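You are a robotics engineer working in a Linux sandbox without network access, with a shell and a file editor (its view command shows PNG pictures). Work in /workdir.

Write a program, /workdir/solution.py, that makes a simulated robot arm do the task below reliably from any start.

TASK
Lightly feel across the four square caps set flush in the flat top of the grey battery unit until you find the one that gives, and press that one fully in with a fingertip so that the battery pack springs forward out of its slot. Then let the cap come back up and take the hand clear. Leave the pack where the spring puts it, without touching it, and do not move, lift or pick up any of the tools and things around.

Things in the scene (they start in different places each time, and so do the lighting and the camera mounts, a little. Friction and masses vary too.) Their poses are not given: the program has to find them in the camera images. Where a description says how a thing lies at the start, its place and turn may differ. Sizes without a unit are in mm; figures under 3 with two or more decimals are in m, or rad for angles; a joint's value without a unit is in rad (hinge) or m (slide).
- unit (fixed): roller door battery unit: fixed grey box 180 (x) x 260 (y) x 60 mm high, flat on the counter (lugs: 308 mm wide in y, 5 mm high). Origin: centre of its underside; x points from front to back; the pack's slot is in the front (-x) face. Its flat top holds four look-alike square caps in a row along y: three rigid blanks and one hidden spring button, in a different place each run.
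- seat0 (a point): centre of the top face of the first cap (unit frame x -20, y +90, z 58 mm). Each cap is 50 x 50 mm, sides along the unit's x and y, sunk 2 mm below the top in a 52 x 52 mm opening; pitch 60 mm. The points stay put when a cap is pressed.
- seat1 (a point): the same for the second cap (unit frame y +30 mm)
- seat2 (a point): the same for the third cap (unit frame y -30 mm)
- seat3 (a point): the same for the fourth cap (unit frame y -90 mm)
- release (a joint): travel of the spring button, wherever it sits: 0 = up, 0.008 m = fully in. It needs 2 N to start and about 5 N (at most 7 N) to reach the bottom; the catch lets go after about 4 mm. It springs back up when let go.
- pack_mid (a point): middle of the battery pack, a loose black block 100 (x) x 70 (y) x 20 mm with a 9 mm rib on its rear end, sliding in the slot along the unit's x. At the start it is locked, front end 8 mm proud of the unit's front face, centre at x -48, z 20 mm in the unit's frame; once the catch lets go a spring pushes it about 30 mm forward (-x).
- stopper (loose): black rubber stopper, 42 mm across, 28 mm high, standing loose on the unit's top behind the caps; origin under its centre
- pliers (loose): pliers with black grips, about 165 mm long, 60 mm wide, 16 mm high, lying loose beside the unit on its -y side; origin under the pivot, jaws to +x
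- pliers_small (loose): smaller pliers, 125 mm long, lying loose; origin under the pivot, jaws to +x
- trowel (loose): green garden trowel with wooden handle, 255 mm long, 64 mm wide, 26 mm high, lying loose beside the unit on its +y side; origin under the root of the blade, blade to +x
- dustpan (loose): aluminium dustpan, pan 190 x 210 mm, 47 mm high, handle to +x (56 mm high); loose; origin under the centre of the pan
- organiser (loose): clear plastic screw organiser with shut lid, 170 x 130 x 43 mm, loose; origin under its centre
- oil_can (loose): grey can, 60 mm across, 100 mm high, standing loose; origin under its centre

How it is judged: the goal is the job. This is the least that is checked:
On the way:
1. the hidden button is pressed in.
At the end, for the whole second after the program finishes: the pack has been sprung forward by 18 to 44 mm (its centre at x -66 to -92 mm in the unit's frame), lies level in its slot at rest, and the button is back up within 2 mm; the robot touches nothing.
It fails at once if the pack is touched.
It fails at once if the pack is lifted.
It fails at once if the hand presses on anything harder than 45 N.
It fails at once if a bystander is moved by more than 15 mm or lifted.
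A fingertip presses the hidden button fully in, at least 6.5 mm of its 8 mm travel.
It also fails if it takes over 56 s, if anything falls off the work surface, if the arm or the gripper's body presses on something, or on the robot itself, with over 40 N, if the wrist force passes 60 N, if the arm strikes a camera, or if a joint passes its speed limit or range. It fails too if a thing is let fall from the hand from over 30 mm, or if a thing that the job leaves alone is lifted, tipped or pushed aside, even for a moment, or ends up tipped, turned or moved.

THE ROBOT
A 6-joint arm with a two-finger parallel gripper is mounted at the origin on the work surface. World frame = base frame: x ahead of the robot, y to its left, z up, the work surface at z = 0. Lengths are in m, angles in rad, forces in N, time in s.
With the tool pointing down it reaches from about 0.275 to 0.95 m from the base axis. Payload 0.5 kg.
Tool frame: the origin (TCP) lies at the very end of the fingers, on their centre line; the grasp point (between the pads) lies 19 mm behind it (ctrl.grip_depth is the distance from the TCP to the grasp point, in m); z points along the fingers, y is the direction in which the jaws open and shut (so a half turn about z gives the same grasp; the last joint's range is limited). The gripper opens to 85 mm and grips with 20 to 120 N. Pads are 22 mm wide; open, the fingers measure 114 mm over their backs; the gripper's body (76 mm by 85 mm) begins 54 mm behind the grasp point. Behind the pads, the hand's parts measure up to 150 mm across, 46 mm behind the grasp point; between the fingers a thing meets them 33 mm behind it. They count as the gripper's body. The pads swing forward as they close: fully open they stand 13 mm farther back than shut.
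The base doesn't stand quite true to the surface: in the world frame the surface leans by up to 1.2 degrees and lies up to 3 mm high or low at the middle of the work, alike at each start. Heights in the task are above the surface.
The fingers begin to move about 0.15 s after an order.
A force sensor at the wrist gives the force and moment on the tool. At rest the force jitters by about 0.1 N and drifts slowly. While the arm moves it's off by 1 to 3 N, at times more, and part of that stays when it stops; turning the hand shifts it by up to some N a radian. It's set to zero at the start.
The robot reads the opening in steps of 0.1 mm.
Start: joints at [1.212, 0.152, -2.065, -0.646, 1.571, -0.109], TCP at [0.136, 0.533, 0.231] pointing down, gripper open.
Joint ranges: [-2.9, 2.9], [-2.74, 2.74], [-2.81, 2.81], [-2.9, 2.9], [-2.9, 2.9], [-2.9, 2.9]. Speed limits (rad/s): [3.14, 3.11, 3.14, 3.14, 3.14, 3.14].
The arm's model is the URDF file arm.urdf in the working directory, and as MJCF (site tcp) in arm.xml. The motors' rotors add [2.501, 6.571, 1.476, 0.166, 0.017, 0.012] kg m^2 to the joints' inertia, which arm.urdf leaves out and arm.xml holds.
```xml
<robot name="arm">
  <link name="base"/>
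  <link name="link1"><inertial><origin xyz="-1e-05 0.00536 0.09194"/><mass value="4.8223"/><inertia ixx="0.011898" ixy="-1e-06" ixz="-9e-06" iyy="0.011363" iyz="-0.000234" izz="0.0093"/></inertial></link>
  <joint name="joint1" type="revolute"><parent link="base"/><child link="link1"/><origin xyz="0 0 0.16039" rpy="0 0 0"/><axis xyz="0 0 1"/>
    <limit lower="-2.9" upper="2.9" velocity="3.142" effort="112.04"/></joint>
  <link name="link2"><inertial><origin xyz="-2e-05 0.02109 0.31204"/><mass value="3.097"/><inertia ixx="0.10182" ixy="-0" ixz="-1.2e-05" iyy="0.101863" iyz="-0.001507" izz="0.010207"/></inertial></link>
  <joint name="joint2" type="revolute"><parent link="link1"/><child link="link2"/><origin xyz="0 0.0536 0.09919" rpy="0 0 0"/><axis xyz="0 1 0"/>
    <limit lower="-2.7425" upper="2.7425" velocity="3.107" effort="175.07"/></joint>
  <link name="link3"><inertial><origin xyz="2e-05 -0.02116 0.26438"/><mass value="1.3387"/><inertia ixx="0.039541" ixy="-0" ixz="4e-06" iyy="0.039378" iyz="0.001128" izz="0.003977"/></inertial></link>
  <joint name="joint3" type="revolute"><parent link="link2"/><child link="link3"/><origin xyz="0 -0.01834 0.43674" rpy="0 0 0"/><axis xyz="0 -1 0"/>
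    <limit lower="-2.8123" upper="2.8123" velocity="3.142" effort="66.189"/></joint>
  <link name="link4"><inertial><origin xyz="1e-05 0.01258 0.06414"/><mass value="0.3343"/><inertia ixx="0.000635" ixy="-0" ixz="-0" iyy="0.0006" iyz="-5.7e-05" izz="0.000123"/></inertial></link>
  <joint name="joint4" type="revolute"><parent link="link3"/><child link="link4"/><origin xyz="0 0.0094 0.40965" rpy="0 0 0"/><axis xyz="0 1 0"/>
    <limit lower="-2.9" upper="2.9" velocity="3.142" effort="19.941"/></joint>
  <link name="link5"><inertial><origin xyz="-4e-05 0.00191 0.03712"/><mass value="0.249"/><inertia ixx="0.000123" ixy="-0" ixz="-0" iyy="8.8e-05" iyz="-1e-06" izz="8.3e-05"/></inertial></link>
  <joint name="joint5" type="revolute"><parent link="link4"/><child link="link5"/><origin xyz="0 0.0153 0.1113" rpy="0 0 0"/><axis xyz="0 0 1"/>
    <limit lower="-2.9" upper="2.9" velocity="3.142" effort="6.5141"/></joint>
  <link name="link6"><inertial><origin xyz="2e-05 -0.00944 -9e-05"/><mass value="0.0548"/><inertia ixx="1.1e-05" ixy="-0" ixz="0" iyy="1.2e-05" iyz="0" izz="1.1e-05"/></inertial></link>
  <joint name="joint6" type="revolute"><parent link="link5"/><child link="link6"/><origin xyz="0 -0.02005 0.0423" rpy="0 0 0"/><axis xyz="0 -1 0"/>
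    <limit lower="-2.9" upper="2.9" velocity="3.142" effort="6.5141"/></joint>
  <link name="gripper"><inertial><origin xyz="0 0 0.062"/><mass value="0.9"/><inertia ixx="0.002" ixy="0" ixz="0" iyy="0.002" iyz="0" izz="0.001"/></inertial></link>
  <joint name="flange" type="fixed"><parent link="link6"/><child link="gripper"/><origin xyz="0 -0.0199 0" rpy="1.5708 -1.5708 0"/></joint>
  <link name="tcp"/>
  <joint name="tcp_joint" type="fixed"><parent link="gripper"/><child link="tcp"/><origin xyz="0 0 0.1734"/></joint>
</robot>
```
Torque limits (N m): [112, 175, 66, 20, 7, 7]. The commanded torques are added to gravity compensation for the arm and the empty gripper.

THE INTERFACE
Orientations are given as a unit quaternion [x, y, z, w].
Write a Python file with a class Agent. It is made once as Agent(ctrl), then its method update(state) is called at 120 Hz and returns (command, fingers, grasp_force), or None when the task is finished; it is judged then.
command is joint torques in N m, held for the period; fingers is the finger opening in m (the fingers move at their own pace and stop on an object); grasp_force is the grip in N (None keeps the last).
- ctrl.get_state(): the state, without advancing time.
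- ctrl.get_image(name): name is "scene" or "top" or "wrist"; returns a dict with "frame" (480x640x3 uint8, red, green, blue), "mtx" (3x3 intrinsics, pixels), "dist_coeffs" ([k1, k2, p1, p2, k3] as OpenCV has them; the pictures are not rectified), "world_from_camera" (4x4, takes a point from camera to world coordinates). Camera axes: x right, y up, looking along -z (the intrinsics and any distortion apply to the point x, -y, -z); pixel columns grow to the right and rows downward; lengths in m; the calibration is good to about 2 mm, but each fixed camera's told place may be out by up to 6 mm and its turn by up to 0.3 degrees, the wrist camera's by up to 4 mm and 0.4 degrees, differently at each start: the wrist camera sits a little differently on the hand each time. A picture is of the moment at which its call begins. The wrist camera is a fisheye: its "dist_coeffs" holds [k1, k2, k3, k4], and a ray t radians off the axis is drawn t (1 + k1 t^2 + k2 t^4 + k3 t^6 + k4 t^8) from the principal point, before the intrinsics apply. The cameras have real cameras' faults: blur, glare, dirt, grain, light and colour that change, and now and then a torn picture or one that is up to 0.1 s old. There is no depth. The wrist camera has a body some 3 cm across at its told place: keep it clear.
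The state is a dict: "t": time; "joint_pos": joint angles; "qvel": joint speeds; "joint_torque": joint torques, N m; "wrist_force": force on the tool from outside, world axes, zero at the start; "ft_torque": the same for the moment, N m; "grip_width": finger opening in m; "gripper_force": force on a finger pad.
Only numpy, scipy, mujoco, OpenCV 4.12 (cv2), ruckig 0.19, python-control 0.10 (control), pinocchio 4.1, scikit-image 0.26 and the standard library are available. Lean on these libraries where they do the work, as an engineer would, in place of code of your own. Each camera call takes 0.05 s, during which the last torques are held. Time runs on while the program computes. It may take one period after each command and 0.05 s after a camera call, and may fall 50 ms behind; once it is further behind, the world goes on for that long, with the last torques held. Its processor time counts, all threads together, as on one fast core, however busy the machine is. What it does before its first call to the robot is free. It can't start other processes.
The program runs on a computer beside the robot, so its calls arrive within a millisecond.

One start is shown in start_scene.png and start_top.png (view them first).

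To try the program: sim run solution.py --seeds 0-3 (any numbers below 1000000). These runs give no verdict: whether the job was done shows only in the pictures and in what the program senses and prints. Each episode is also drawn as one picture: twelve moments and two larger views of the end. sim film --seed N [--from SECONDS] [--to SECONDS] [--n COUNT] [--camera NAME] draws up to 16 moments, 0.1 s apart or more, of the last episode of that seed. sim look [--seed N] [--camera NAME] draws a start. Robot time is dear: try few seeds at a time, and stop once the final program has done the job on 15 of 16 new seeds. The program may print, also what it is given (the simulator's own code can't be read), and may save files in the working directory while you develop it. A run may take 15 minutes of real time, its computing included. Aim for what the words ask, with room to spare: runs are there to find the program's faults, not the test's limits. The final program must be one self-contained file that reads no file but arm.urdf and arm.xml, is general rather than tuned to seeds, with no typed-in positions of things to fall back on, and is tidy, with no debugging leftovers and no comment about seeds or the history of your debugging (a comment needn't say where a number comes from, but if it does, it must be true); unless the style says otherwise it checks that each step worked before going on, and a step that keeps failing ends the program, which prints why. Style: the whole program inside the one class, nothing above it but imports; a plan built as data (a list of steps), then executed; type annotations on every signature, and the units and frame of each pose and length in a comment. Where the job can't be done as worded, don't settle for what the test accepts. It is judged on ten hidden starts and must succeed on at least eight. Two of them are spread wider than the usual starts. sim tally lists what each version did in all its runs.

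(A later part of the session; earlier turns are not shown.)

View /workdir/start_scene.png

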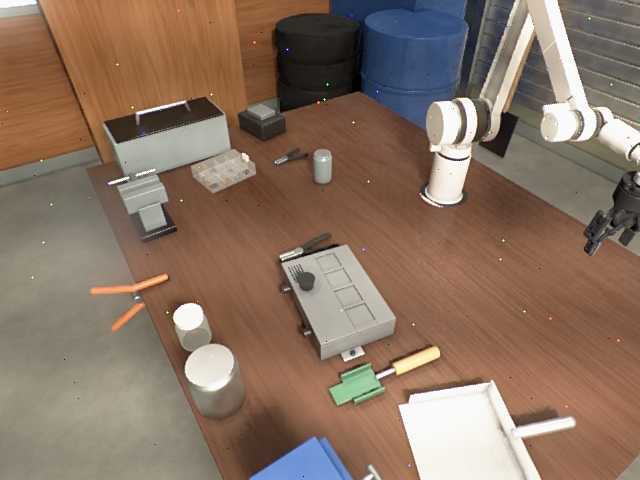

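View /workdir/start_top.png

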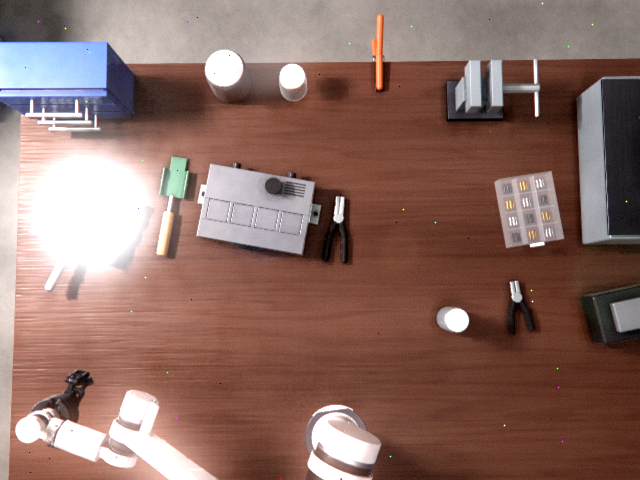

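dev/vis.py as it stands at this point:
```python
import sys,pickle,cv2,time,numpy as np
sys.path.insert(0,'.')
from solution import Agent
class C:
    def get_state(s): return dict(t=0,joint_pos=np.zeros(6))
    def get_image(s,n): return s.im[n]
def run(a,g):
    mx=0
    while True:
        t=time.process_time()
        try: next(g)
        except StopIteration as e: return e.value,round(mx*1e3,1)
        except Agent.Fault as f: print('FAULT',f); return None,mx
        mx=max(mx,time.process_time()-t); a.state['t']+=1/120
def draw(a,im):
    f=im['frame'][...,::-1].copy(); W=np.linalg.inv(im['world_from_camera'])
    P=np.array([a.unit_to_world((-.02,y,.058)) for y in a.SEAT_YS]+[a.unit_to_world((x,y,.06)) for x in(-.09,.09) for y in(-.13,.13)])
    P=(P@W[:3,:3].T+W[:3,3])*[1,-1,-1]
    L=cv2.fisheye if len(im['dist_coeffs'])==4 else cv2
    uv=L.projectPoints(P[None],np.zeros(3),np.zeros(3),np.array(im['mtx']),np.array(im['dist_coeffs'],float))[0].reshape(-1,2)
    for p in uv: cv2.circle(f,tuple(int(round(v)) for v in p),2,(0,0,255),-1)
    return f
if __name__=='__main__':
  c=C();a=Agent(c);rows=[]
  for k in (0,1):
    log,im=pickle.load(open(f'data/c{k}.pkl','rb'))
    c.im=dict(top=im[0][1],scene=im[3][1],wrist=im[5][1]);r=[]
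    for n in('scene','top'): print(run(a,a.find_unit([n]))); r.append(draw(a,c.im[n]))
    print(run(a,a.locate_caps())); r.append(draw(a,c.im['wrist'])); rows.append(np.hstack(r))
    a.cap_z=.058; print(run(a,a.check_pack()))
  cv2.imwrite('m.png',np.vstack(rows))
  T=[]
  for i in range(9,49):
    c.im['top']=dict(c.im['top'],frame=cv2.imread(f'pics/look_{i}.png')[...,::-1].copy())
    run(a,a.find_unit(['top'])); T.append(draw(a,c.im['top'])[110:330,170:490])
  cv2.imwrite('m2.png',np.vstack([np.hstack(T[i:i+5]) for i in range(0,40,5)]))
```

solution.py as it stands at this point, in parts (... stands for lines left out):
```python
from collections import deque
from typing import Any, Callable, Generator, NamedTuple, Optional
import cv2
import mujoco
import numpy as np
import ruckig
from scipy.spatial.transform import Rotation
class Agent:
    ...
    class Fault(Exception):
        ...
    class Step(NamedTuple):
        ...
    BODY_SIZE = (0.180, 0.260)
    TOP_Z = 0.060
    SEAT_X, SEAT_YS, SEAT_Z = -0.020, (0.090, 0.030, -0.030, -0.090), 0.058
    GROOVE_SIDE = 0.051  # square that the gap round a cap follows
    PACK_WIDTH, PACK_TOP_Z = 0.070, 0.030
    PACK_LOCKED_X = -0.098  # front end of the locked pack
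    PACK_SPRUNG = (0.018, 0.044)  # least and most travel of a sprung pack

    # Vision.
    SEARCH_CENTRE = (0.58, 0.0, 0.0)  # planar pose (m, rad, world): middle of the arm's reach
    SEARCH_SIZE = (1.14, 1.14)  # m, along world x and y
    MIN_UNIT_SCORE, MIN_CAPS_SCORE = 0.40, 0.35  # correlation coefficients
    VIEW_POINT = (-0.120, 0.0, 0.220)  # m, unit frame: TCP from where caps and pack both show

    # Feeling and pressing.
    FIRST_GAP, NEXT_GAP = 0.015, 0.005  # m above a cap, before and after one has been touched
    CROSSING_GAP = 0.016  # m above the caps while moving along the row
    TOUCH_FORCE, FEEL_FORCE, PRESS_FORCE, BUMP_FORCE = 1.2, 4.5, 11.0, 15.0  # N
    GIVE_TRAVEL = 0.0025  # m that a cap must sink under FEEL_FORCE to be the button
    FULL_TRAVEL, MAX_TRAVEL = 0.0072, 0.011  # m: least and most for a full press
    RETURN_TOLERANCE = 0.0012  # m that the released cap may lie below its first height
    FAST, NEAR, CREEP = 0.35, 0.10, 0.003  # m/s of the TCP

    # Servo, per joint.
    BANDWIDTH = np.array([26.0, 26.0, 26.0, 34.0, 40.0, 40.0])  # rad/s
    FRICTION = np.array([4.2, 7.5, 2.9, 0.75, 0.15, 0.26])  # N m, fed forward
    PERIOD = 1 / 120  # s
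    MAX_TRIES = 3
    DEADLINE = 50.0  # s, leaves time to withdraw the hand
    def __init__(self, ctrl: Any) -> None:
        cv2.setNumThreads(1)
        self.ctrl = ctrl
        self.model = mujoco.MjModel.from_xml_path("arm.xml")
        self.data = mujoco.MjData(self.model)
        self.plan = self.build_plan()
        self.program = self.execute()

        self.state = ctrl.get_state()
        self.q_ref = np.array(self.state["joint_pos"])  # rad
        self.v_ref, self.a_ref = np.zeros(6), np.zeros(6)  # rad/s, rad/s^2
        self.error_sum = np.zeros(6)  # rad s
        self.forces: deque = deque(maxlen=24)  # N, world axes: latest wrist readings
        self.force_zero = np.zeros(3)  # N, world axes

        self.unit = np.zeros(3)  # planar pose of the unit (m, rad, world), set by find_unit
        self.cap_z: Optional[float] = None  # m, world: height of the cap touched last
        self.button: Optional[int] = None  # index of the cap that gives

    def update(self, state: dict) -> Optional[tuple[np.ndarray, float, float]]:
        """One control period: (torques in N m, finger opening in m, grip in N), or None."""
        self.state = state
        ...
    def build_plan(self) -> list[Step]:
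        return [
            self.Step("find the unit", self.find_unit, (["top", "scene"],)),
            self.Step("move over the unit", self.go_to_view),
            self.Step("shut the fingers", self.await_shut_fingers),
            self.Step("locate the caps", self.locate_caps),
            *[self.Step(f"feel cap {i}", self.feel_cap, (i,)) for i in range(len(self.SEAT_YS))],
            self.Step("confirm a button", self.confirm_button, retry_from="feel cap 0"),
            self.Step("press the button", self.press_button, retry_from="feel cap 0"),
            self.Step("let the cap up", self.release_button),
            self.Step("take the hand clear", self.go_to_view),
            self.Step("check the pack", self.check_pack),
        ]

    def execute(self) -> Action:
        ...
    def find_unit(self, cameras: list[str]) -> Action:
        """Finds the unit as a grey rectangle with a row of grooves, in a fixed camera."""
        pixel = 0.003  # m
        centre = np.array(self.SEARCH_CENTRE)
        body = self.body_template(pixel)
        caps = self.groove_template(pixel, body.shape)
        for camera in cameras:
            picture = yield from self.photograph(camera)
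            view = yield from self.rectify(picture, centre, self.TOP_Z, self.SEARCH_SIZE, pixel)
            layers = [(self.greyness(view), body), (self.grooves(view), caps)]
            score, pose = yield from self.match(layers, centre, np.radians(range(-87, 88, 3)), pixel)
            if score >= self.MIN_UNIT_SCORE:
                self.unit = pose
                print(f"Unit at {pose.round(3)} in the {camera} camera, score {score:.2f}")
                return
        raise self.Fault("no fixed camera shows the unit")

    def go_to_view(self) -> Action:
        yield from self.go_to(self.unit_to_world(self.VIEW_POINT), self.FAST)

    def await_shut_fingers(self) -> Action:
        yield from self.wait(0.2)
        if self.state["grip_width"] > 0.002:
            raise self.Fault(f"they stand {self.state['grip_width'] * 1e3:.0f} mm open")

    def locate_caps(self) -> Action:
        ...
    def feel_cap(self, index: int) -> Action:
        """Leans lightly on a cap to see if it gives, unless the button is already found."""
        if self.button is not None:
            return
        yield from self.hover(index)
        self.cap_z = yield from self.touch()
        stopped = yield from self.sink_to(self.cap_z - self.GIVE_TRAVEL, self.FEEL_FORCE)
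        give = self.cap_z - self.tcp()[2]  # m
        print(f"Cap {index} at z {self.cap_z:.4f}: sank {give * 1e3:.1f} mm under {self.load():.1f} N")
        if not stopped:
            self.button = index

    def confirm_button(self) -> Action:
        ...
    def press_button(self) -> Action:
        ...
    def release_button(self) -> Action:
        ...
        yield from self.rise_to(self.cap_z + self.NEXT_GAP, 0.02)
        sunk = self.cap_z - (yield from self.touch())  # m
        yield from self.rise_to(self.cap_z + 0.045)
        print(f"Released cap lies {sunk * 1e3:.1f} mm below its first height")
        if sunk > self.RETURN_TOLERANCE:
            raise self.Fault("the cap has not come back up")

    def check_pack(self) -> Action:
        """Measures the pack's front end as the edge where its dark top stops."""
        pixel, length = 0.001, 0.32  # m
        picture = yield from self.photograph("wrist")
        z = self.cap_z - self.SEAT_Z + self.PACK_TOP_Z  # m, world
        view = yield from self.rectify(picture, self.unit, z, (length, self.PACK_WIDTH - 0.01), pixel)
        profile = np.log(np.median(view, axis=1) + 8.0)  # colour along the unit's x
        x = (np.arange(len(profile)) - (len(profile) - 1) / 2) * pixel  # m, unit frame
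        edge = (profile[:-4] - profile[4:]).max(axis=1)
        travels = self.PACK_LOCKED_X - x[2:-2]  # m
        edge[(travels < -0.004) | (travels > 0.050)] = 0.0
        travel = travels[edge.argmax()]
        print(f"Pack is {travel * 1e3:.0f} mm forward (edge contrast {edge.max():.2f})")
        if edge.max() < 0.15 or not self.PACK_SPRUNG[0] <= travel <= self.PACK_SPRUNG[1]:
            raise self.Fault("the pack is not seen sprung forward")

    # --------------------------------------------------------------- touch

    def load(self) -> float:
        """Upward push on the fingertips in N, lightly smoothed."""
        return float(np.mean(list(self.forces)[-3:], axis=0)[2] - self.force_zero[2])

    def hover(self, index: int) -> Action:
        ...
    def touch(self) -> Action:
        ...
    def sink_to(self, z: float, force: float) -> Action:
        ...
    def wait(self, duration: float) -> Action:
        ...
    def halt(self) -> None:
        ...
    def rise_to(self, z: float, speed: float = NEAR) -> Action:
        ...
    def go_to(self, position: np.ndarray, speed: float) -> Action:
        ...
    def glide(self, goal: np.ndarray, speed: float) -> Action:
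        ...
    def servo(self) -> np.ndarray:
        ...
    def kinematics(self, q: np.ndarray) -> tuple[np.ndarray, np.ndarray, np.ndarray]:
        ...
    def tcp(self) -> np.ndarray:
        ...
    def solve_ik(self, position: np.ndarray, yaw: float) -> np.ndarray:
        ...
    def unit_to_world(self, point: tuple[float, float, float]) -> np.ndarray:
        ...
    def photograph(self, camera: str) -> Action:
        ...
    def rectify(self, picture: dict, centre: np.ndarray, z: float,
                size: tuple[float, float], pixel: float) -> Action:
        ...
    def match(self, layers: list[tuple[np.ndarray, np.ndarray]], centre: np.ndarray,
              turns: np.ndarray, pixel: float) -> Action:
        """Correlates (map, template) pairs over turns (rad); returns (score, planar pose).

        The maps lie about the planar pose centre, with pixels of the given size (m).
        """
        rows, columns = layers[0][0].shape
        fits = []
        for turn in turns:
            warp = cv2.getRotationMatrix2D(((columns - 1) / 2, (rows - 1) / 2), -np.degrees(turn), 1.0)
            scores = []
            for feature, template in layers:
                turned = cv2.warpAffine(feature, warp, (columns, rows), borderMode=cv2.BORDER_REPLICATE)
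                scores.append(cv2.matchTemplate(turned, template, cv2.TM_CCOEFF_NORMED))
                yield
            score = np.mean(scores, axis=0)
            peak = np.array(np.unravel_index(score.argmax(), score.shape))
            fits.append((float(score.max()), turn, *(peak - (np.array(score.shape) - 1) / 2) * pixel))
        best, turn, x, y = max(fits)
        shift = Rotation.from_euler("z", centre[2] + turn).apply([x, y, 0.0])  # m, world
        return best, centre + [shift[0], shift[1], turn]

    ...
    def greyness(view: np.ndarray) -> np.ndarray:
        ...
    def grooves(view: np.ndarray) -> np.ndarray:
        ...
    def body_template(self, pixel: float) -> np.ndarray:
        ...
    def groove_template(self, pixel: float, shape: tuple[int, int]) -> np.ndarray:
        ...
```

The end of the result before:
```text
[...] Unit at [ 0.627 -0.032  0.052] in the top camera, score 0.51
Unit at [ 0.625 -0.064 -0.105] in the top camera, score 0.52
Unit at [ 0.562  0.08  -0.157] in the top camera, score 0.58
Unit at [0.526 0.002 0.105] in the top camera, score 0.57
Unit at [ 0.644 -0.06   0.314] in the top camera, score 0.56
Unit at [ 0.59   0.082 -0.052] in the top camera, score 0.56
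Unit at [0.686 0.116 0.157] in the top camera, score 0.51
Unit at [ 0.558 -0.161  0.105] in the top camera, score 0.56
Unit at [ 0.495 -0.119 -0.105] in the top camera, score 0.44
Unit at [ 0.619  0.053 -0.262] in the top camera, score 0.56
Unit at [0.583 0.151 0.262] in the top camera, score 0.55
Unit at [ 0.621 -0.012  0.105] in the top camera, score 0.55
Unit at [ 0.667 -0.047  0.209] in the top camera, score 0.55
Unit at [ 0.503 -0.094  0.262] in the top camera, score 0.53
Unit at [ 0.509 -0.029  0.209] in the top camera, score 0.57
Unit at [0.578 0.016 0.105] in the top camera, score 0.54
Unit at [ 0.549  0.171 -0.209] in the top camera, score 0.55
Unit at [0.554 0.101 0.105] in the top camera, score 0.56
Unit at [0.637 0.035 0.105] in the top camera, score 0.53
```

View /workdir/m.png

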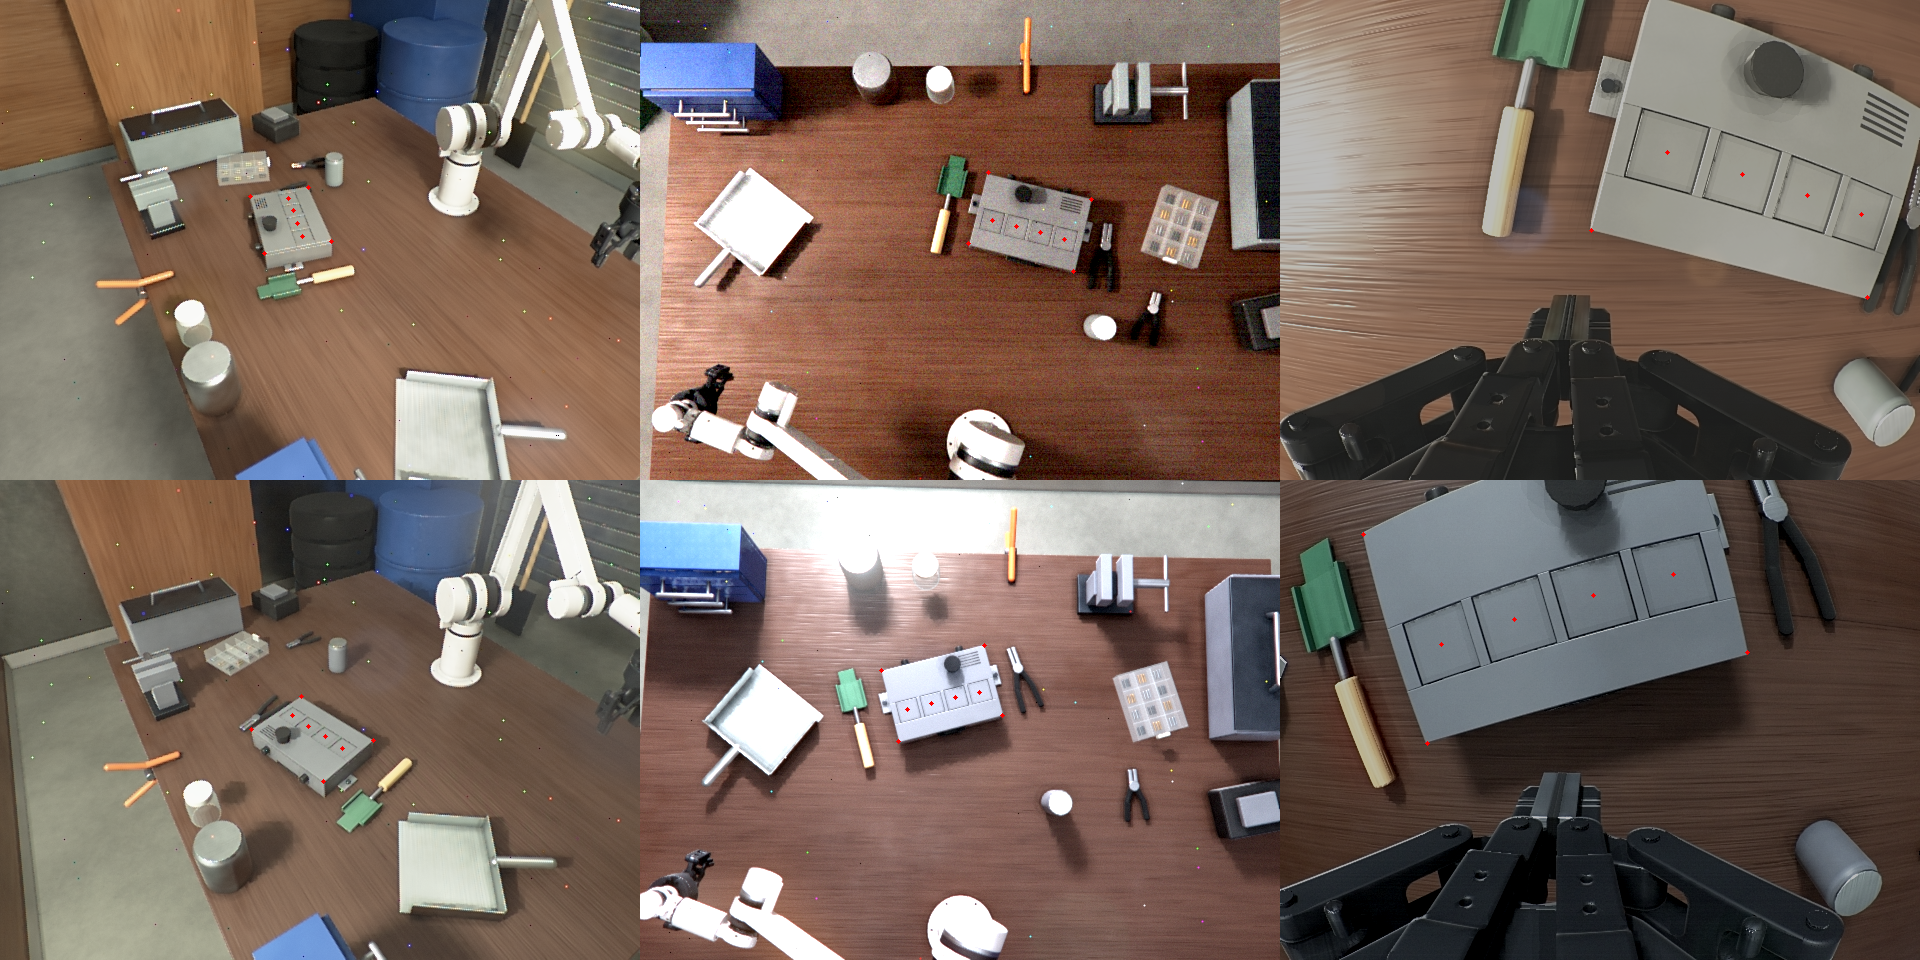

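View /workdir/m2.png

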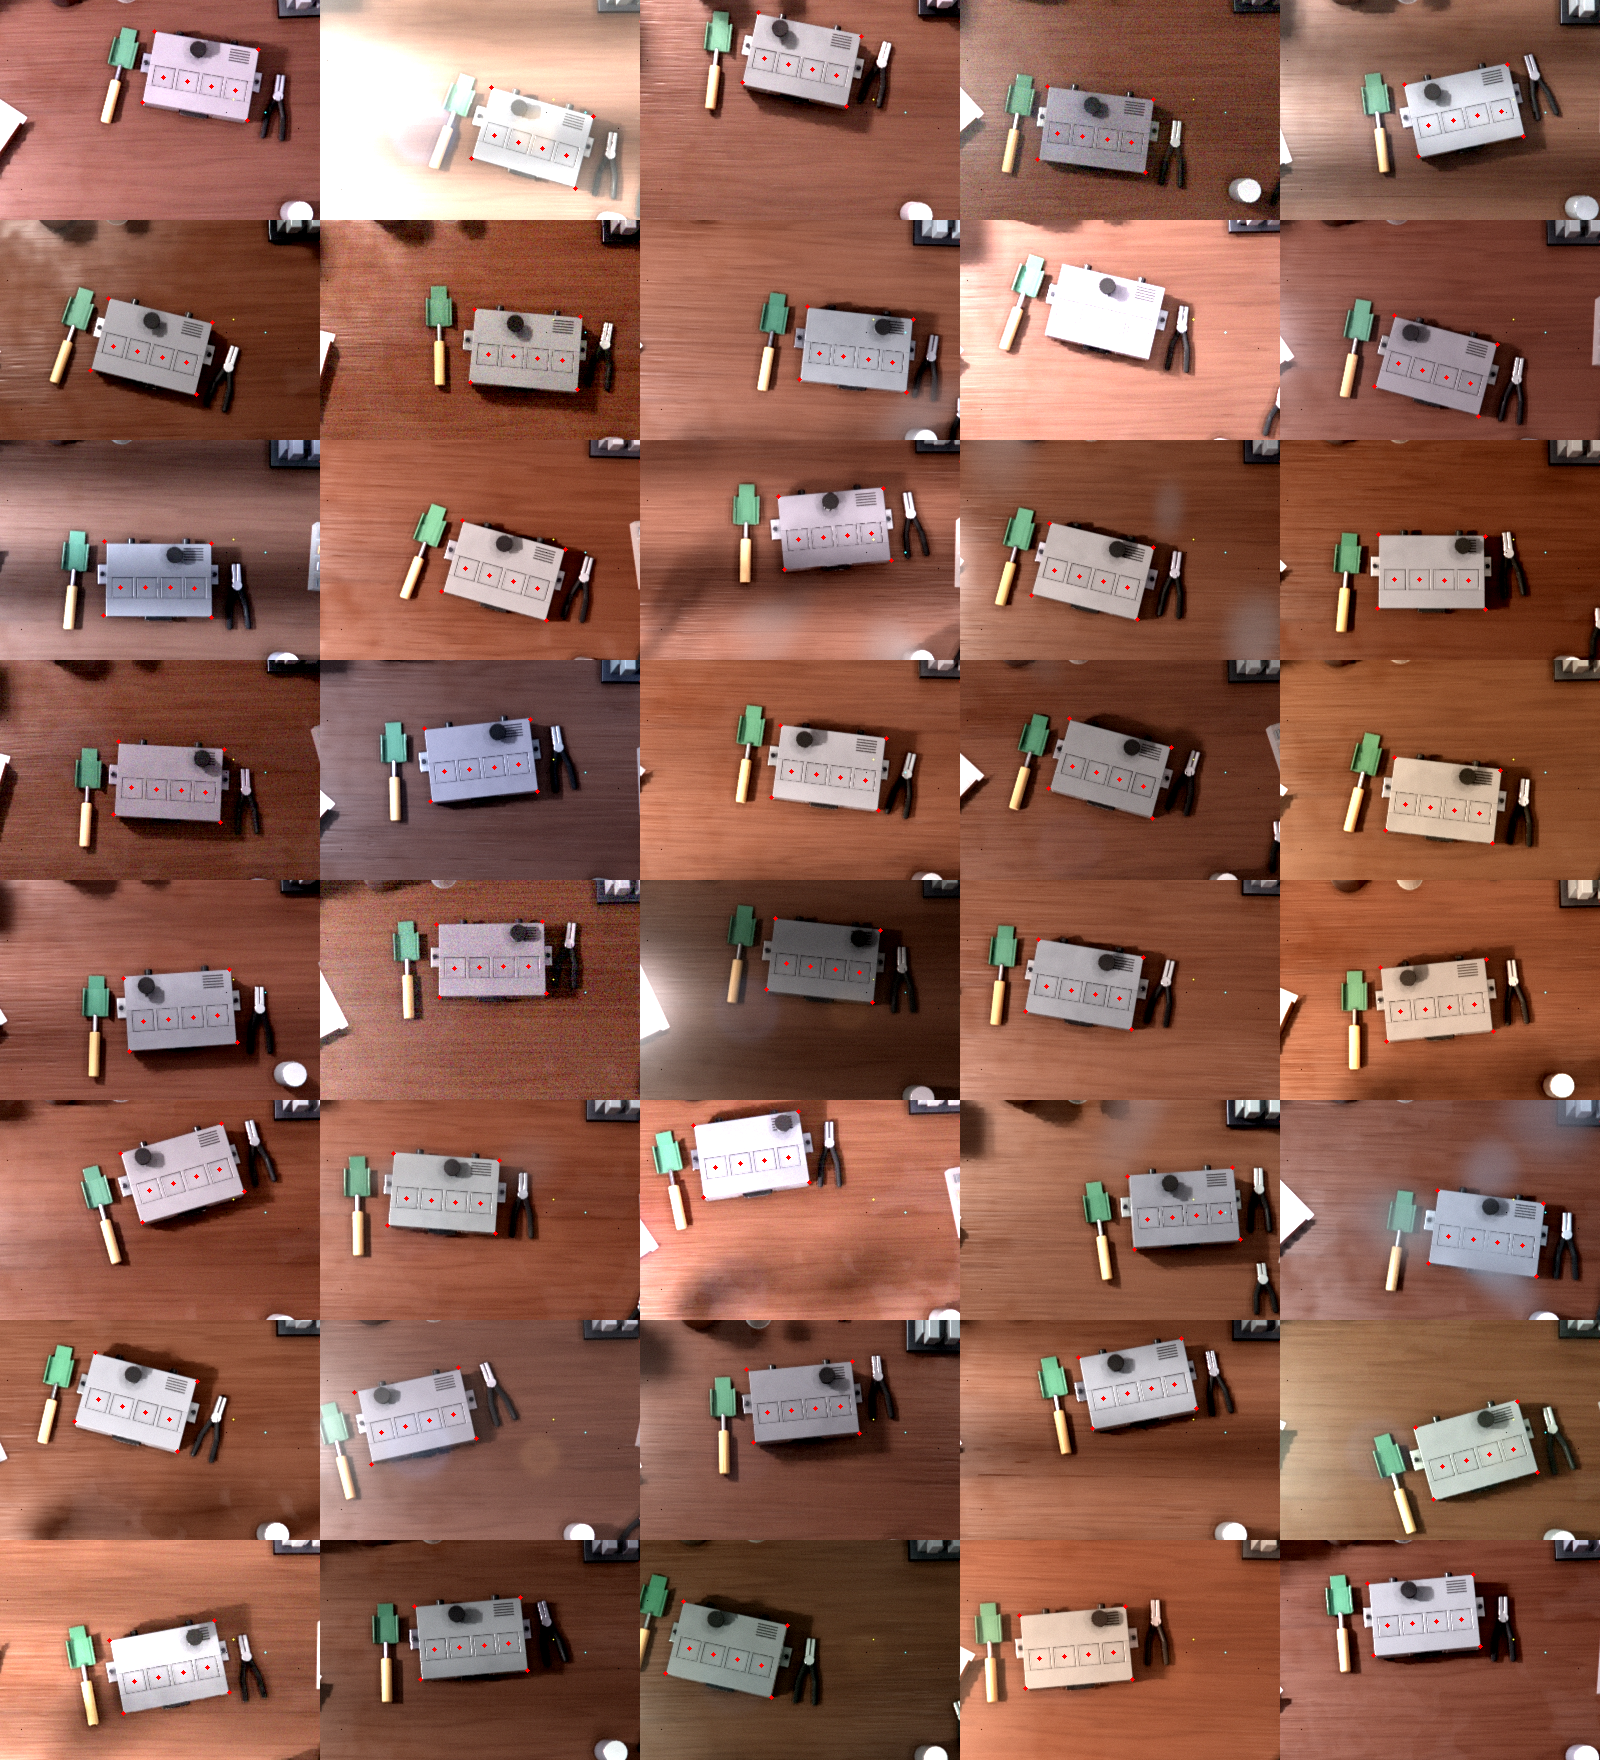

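```bash
cd /workdir; python - <<'E'
s=open('solution.py').read()
s=s.replace('''        for camera in cameras:
            picture''','''        sightings = []
        for camera in cameras:
            picture''')
s=s.replace('''            if score >= self.MIN_UNIT_SCORE:
                self.unit = pose
                print(f"Unit at {pose.round(3)} in the {camera} camera, score {score:.2f}")
                return
        raise self.Fault("no fixed camera shows the unit")
''','''            print(f"Unit at {pose.round(3)} in the {camera} camera, score {score:.2f}")
            if score >= self.MIN_UNIT_SCORE:
                sightings.append((score, *pose))
        if not sightings:
            raise self.Fault("no fixed camera shows the unit")
        self.sightings = deque(np.array(pose) for _, *pose in sorted(sightings, reverse=True))

    def approach_unit(self) -> Action:
        """Goes to look at the best sighting of the unit; when called again, at the next one."""
        self.unit = self.sightings[0]
        self.sightings.rotate(-1)
        yield from self.go_to_view()
''')
s=s.replace("in a fixed camera.","in each fixed camera.")
s=s.replace('"move over the unit", self.go_to_view)','"move over the unit", self.approach_unit)')
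s=s.replace('self.Step("locate the caps", self.locate_caps)','self.Step("locate the caps", self.locate_caps, retry_from="move over the unit")')
s=s.replace('''        self.unit = np.zeros(3)  # planar pose of the unit (m, rad, world), set by find_unit
''','''        self.sightings: deque = deque()  # planar poses of the unit, one per fixed camera
        self.unit: Optional[np.ndarray] = None  # planar pose of the unit
''')
s=s.replace('''        fits = []
        for turn in turns:
''','''        # Faint grain keeps featureless areas, where the correlation is undefined, from winning.
        grain = 0.003 * np.random.default_rng(0).standard_normal((rows, columns), np.float32)
        fits = []
        for turn in turns:
''').replace("cv2.matchTemplate(turned, template","cv2.matchTemplate(turned + grain, template")
s=s.replace("MIN_CAPS_SCORE = 0.40, 0.35","MIN_CAPS_SCORE = 0.30, 0.45")
open('solution.py','w').write(s)
v=open('dev/vis.py').read().replace("a.find_unit([n])));","a.find_unit([n]))); a.unit=a.sightings[0];").replace("a.find_unit(['top']));","a.find_unit(['top'])); a.unit=a.sightings[0];")
open('dev/vis.py','w').write(v)
E
python dev/vis.py | sed -n '1,28p'
cat > dev/tail.py <<'E'

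import pickle as _p
_A=Agent
class Agent(_A):
    def __init__(s,c):
        s.log=[]; s.ims=[]; super().__init__(c)
    def photograph(s,cam):
        p=yield from super().photograph(cam); s.ims.append((cam,p)); return p
    def update(s,st):
        r=super().update(st)
        s.log.append((st['t'],*s.tcp(),*s.kinematics(s.q_ref)[0],*st['wrist_force'],s.force_zero[2],*(s.q_ref-st['joint_pos']),*(r[0] if r else np.zeros(6))))
        if r is None:
            n=f'data/r_{abs(s.sightings[0][0])*1e5:.0f}.pkl'; print(n)
            _p.dump((np.array(s.log),s.ims,s.unit,s.cap_z),open(n,'wb'))
        return r
E
cat solution.py dev/tail.py > dev/logged.py; sim run dev/logged.py --seeds 18
```

```text
Unit at [ 0.527 -0.115 -0.262] in the scene camera, score 0.50
(None, 31.4)
Unit at [ 0.535 -0.12  -0.262] in the top camera, score 0.52
(None, 4.8)
Unit refined to [ 0.526 -0.124 -0.244], score 0.85
(None, 2.7)
Pack is 3 mm forward (edge contrast 0.09)
FAULT the pack is not seen sprung forward
(None, 0.0006486810000001508)
Unit at [0.574 0.056 0.262] in the scene camera, score 0.49
(None, 4.5)
Unit at [0.566 0.063 0.262] in the top camera, score 0.50
(None, 4.7)
Unit refined to [0.566 0.057 0.279], score 0.84
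(None, 2.7)
Pack is 2 mm forward (edge contrast 0.78)
FAULT the pack is not seen sprung forward
(None, 0.0006533509999999687)
Unit at [ 0.636 -0.105 -0.157] in the top camera, score 0.57
Unit at [ 0.485 -0.134 -0.262] in the top camera, score 0.53
Unit at [ 0.676 -0.01  -0.209] in the top camera, score 0.56
Unit at [ 0.501  0.052 -0.105] in the top camera, score 0.52
Unit at [ 0.55  -0.063  0.209] in the top camera, score 0.55
Unit at [ 0.509  0.014 -0.209] in the top camera, score 0.59
Unit at [ 0.505 -0.118 -0.052] in the top camera, score 0.54
Unit at [ 0.504 -0.144 -0.105] in the top camera, score 0.54
Unit at [ 0.596  0.032 -0.209] in the top camera, score 0.34
Unit at [ 0.463  0.002 -0.262] in the top camera, score 0.57
seed 18: ran (31.12 s)
  peaks (forces smoothed over 0.04 s; joint_speed as a share of its limit): {'wrist_N': 13.23, 'joint_speed': 0.26}
  printed:
    Unit at [ 0.586  0.034 -0.262] in the top camera, score 0.33
    Unit at [ 0.587  0.037 -0.262] in the scene camera, score 0.56
    Unit refined to [ 0.58   0.03  -0.262], score 0.90
    Cap 0 at z 0.0607: sank 0.0 mm under 4.6 N
    Cap 1 at z 0.0610: sank 0.0 mm under 5.1 N
    Cap 2 at z 0.0612: sank 2.4 mm under 3.4 N
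    Pressed 7.8 mm with 11.8 N
    Released cap lies -0.0 mm below its first height
    Pack is 2 mm forward (edge contrast 0.50)
    'check the pack' failed (try 1): the pack is not seen sprung forward
    Pack is 2 mm forward (edge contrast 0.50)
    'check the pack' failed (try 2): the pack is not seen sprung forward
    Pack is 2 mm forward (edge contrast 0.51)
    'check the pack' failed (try 3): the pack is not seen sprung forward
    Giving up at 'check the pack': the pack is not seen sprung forward
    data/r_58603.pkl
seed 18 drawn, picture: /workdir/pics/film_3_18.png
1 run
```

View /workdir/pics/film_3_18.png

```bash
cd /workdir; cat > dev/pl.py <<'E'
import pickle,sys,cv2,numpy as np
import matplotlib; matplotlib.use('Agg'); import matplotlib.pyplot as P
L,ims,u,z=pickle.load(open(sys.argv[1],'rb'))
f,a=P.subplots(4,1,figsize=(18,12),sharex=True);t=L[:,0]
a[0].plot(t,L[:,3]*1e3,t,L[:,6]*1e3);a[0].set_ylim(45,85)
a[1].plot(t,L[:,7:9],t,L[:,9]-L[:,10]);a[2].plot(t,1e3*(L[:,4:7]-L[:,1:4]));a[3].plot(t,L[:,17:23])
for x in a:x.grid()
P.tight_layout();P.savefig('m.png')
w=[p['frame'][...,::-1] for c,p in ims if c=='wrist'];cv2.imwrite('m2.png',np.hstack(w[:2]))
E
python dev/pl.py data/r_58603.pkl
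```

View /workdir/m.png

View /workdir/m2.png

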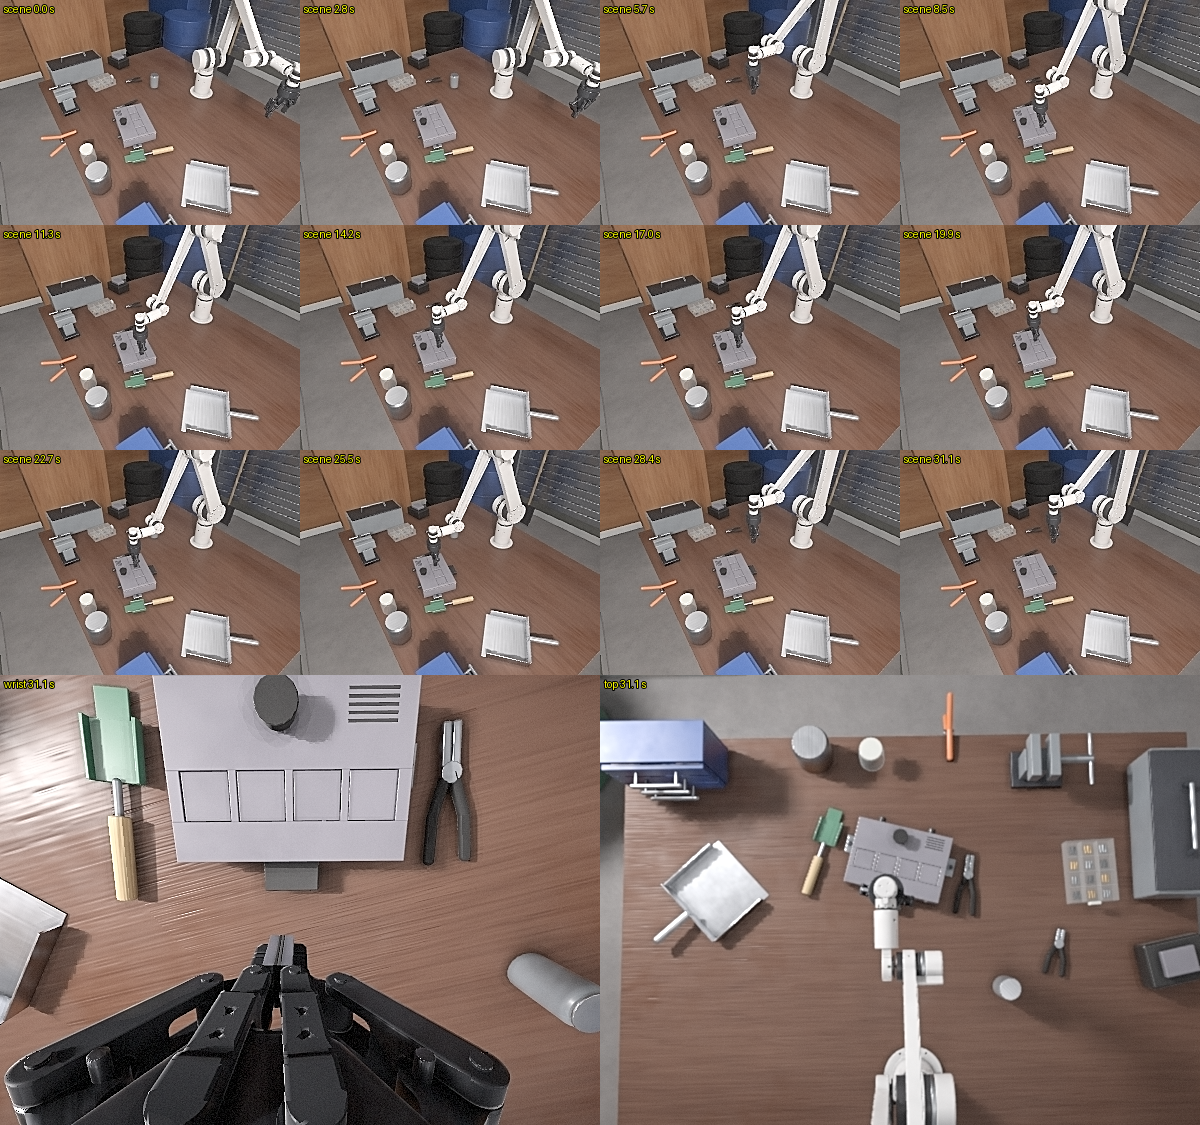

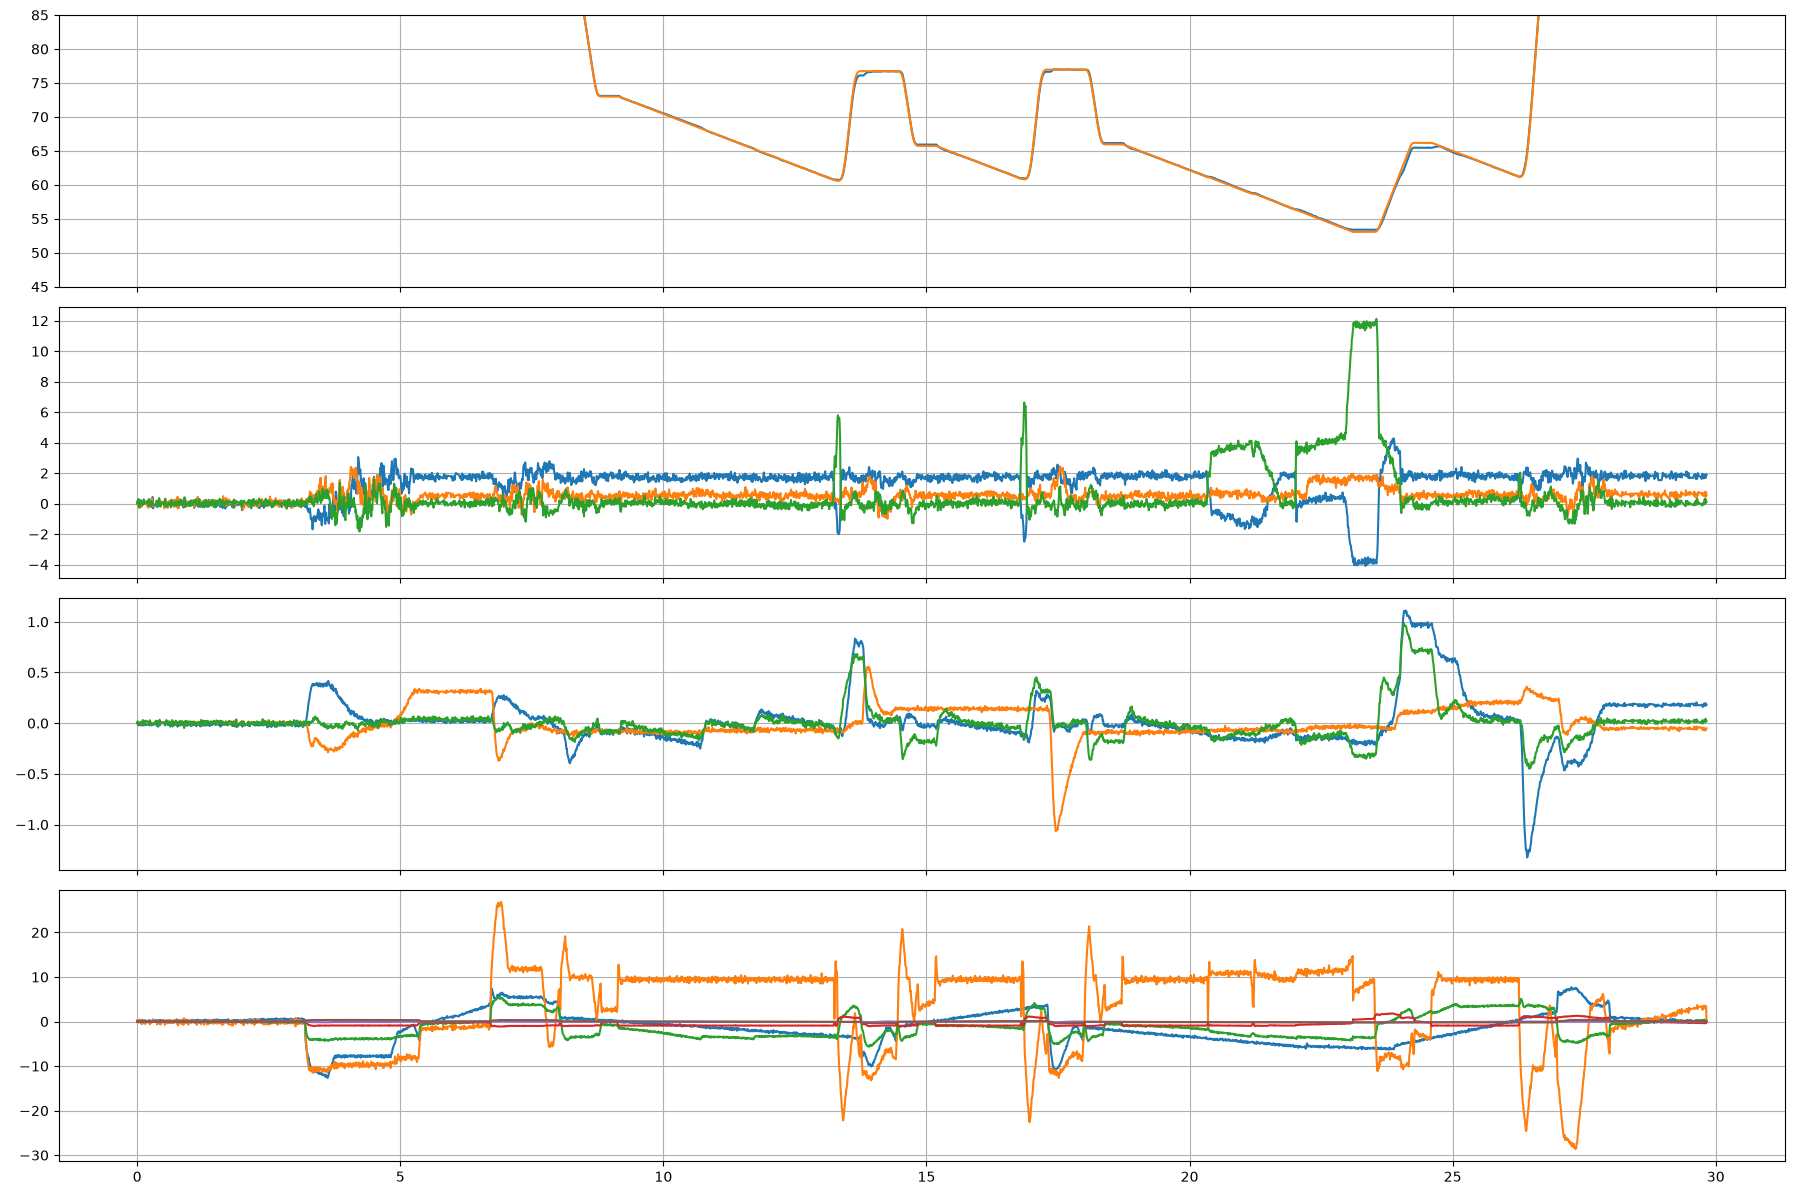

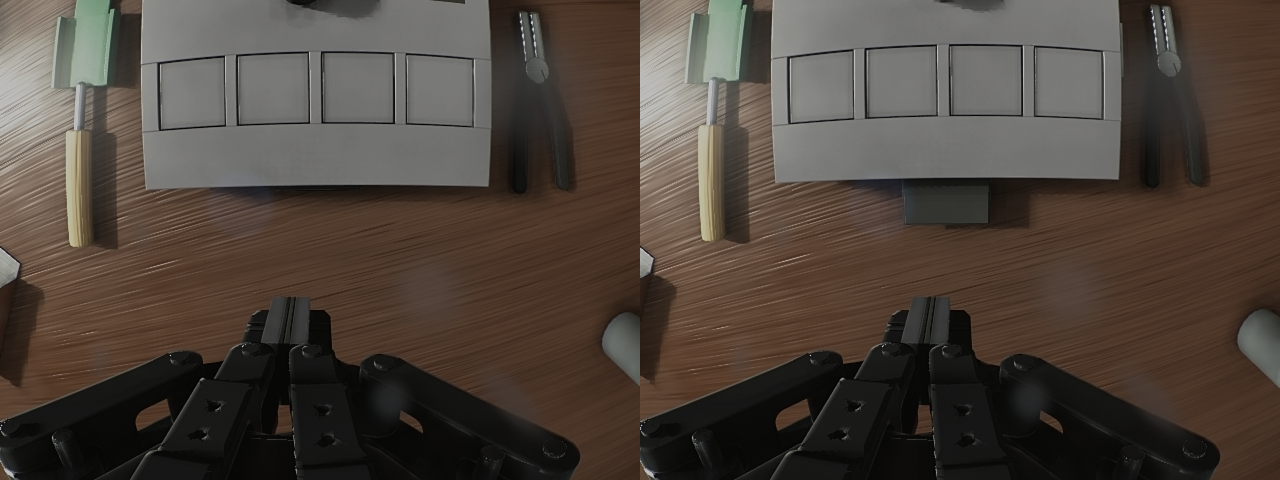

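```bash
cd /workdir; python - <<'E'
s=open('solution.py').read()
a=s.index('    def check_pack'); b=s.index('    # --------------------------------------------------------------- touch')
s=s[:a]+'''    def check_pack(self) -> Action:
        """Finds the pack's front end, where the counter's red gives way to neutral black."""
        pixel, length, span = 0.001, 0.32, 4  # m, m, pixels on each side of an edge
        picture = yield from self.photograph("wrist")
        z = self.cap_z - self.SEAT_Z + self.PACK_TOP_Z  # m, world
        view = yield from self.rectify(picture, self.unit, z, (length, self.PACK_WIDTH - 0.01), pixel)
        red, green, blue = np.log(np.median(view, axis=1) + 3.0).T  # along the unit's x
        edge = np.convolve(red - (green + blue) / 2, np.repeat([-1, 1], span) / span, "valid")
        x = (np.arange(len(edge)) - (len(edge) - 1) / 2) * pixel  # m, unit frame
        travels = self.PACK_LOCKED_X - x  # m
        edge[(travels < -0.004) | (travels > 0.050)] = 0.0
        travel = travels[edge.argmax()]
        print(f"Pack is {travel * 1e3:.0f} mm forward (edge contrast {edge.max():.2f})")
        if edge.max() < self.MIN_PACK_CONTRAST or not self.PACK_SPRUNG[0] <= travel <= self.PACK_SPRUNG[1]:
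            raise self.Fault("the pack is not seen sprung forward")

'''+s[b:]
s=s.replace("    VIEW_POINT =","    MIN_PACK_CONTRAST = 0.05  # step in log redness\n    VIEW_POINT =")
s=s.replace("= 1.2, 4.5, 11.0, 15.0","= 1.5, 5.5, 11.0, 15.0").replace("GIVE_TRAVEL = 0.0025","GIVE_TRAVEL = 0.0012")
s=s.replace('''        if not stopped:
            self.button = index
''','''        if self.load() < self.TOUCH_FORCE:
            raise self.Fault("the fingertips are not on the cap")
        if give > self.GIVE_TRAVEL / 2:
            self.button = index
''').replace('''        stopped = yield from self.sink_to(self.cap_z - self.GIVE_TRAVEL, self.FEEL_FORCE)''','''        yield from self.sink_to(self.cap_z - self.FEEL_DEPTH, self.FEEL_FORCE)''')
s=s.replace("    GIVE_TRAVEL = 0.0012  # m that a cap must sink under FEEL_FORCE to be the button","    FEEL_DEPTH = 0.0015  # m that a cap is pushed at most while feeling\n    GIVE_TRAVEL = 0.0007  # m that a cap must sink under FEEL_FORCE to be the button").replace("give > self.GIVE_TRAVEL / 2","give > self.GIVE_TRAVEL")
open('solution.py','w').write(s)
E
cat > dev/pk.py <<'E'
import sys,glob; sys.path.insert(0,'dev')
from vis import *
c=C();a=Agent(c)
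for f in sorted(glob.glob('data/r_*')):
    L,ims,a.unit,a.cap_z=pickle.load(open(f,'rb'))
    for p in [p for n,p in ims if n=='wrist'][:2]:
        c.im=dict(wrist=p); run(a,a.check_pack())
E
python dev/pk.py; cat solution.py dev/tail.py > dev/logged.py; sim run dev/logged.py --seeds 10-13
```

```text
Pack is 0 mm forward (edge contrast 0.30)
FAULT the pack is not seen sprung forward
Pack is 34 mm forward (edge contrast 0.26)
seed 10: ran (30.01 s)
  peaks (forces smoothed over 0.04 s; joint_speed as a share of its limit): {'wrist_N': 14.4, 'joint_speed': 0.25}
  printed:
    Unit at [ 0.631 -0.077 -0.209] in the top camera, score 0.56
    Unit at [ 0.634 -0.077 -0.209] in the scene camera, score 0.51
    Unit refined to [ 0.632 -0.079 -0.209], score 0.94
    Cap 0 at z 0.0615: sank 0.0 mm under 5.7 N
    Cap 1 at z 0.0617: sank 0.0 mm under 5.9 N
    Cap 2 at z 0.0620: sank 1.4 mm under 3.8 N
    Pressed 7.6 mm with 11.9 N
    Released cap lies -0.0 mm below its first height
    Pack is 32 mm forward (edge contrast 0.30)
    Done: the pack is out, the button is back up and the hand is clear.
    data/r_63408.pkl
seed 11: ran (30.13 s)
  peaks (forces smoothed over 0.04 s; joint_speed as a share of its limit): {'wrist_N': 15.24, 'joint_speed': 0.36}
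  printed:
    Unit at [ 0.814 -0.376  0.   ] in the top camera, score 0.35
    Unit at [ 0.461 -0.119 -0.262] in the scene camera, score 0.45
    Unit refined to [ 0.458 -0.116 -0.279], score 0.87
    Cap 0 at z 0.0609: sank 0.0 mm under 6.5 N
    Cap 1 at z 0.0611: sank 0.0 mm under 5.7 N
    Cap 2 at z 0.0613: sank 1.4 mm under 3.7 N
    Pressed 7.9 mm with 12.5 N
    Released cap lies -0.0 mm below its first height
    Pack is 32 mm forward (edge contrast 0.26)
    Done: the pack is out, the button is back up and the hand is clear.
    data/r_81400.pkl
seed 12: ran (33.77 s)
  peaks (forces smoothed over 0.04 s; joint_speed as a share of its limit): {'wrist_N': 13.56, 'joint_speed': 0.22}
  printed:
    Unit at [ 0.66   0.015 -0.209] in the top camera, score 0.57
    Unit at [ 0.661  0.006 -0.209] in the scene camera, score 0.53
    Unit refined to [ 0.66   0.007 -0.192], score 0.94
    Cap 0 at z 0.0612: sank 0.0 mm under 6.1 N
    Cap 1 at z 0.0615: sank 0.0 mm under 5.8 N
    Cap 2 at z 0.0617: sank 0.0 mm under 5.8 N
    Cap 3 at z 0.0619: sank 1.4 mm under 3.6 N
    Pressed 8.0 mm with 11.6 N
    Released cap lies -0.1 mm below its first height
    Pack is 34 mm forward (edge contrast 0.64)
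    Done: the pack is out, the button is back up and the hand is clear.
    data/r_66097.pkl
seed 13: ran (26.32 s)
  peaks (forces smoothed over 0.04 s; joint_speed as a share of its limit): {'wrist_N': 14.8, 'joint_speed': 0.34}
  printed:
    Unit at [ 0.494  0.073 -0.157] in the top camera, score 0.54
    Unit at [ 0.481  0.066 -0.157] in the scene camera, score 0.57
    Unit refined to [ 0.487  0.063 -0.14 ], score 0.91
    Cap 0 at z 0.0601: sank 0.0 mm under 5.8 N
    Cap 1 at z 0.0603: sank 1.4 mm under 3.7 N
    Pressed 7.7 mm with 12.5 N
    Released cap lies 0.0 mm below its first height
    Pack is 33 mm forward (edge contrast 0.49)
    Done: the pack is out, the button is back up and the hand is clear.
    data/r_49433.pkl
seed 10 drawn, picture: /workdir/pics/film_7_10.png
seed 11 drawn, picture: /workdir/pics/film_7_11.png
seed 12 drawn, picture: /workdir/pics/film_7_12.png
seed 13 drawn, picture: /workdir/pics/film_7_13.png
4 run
```

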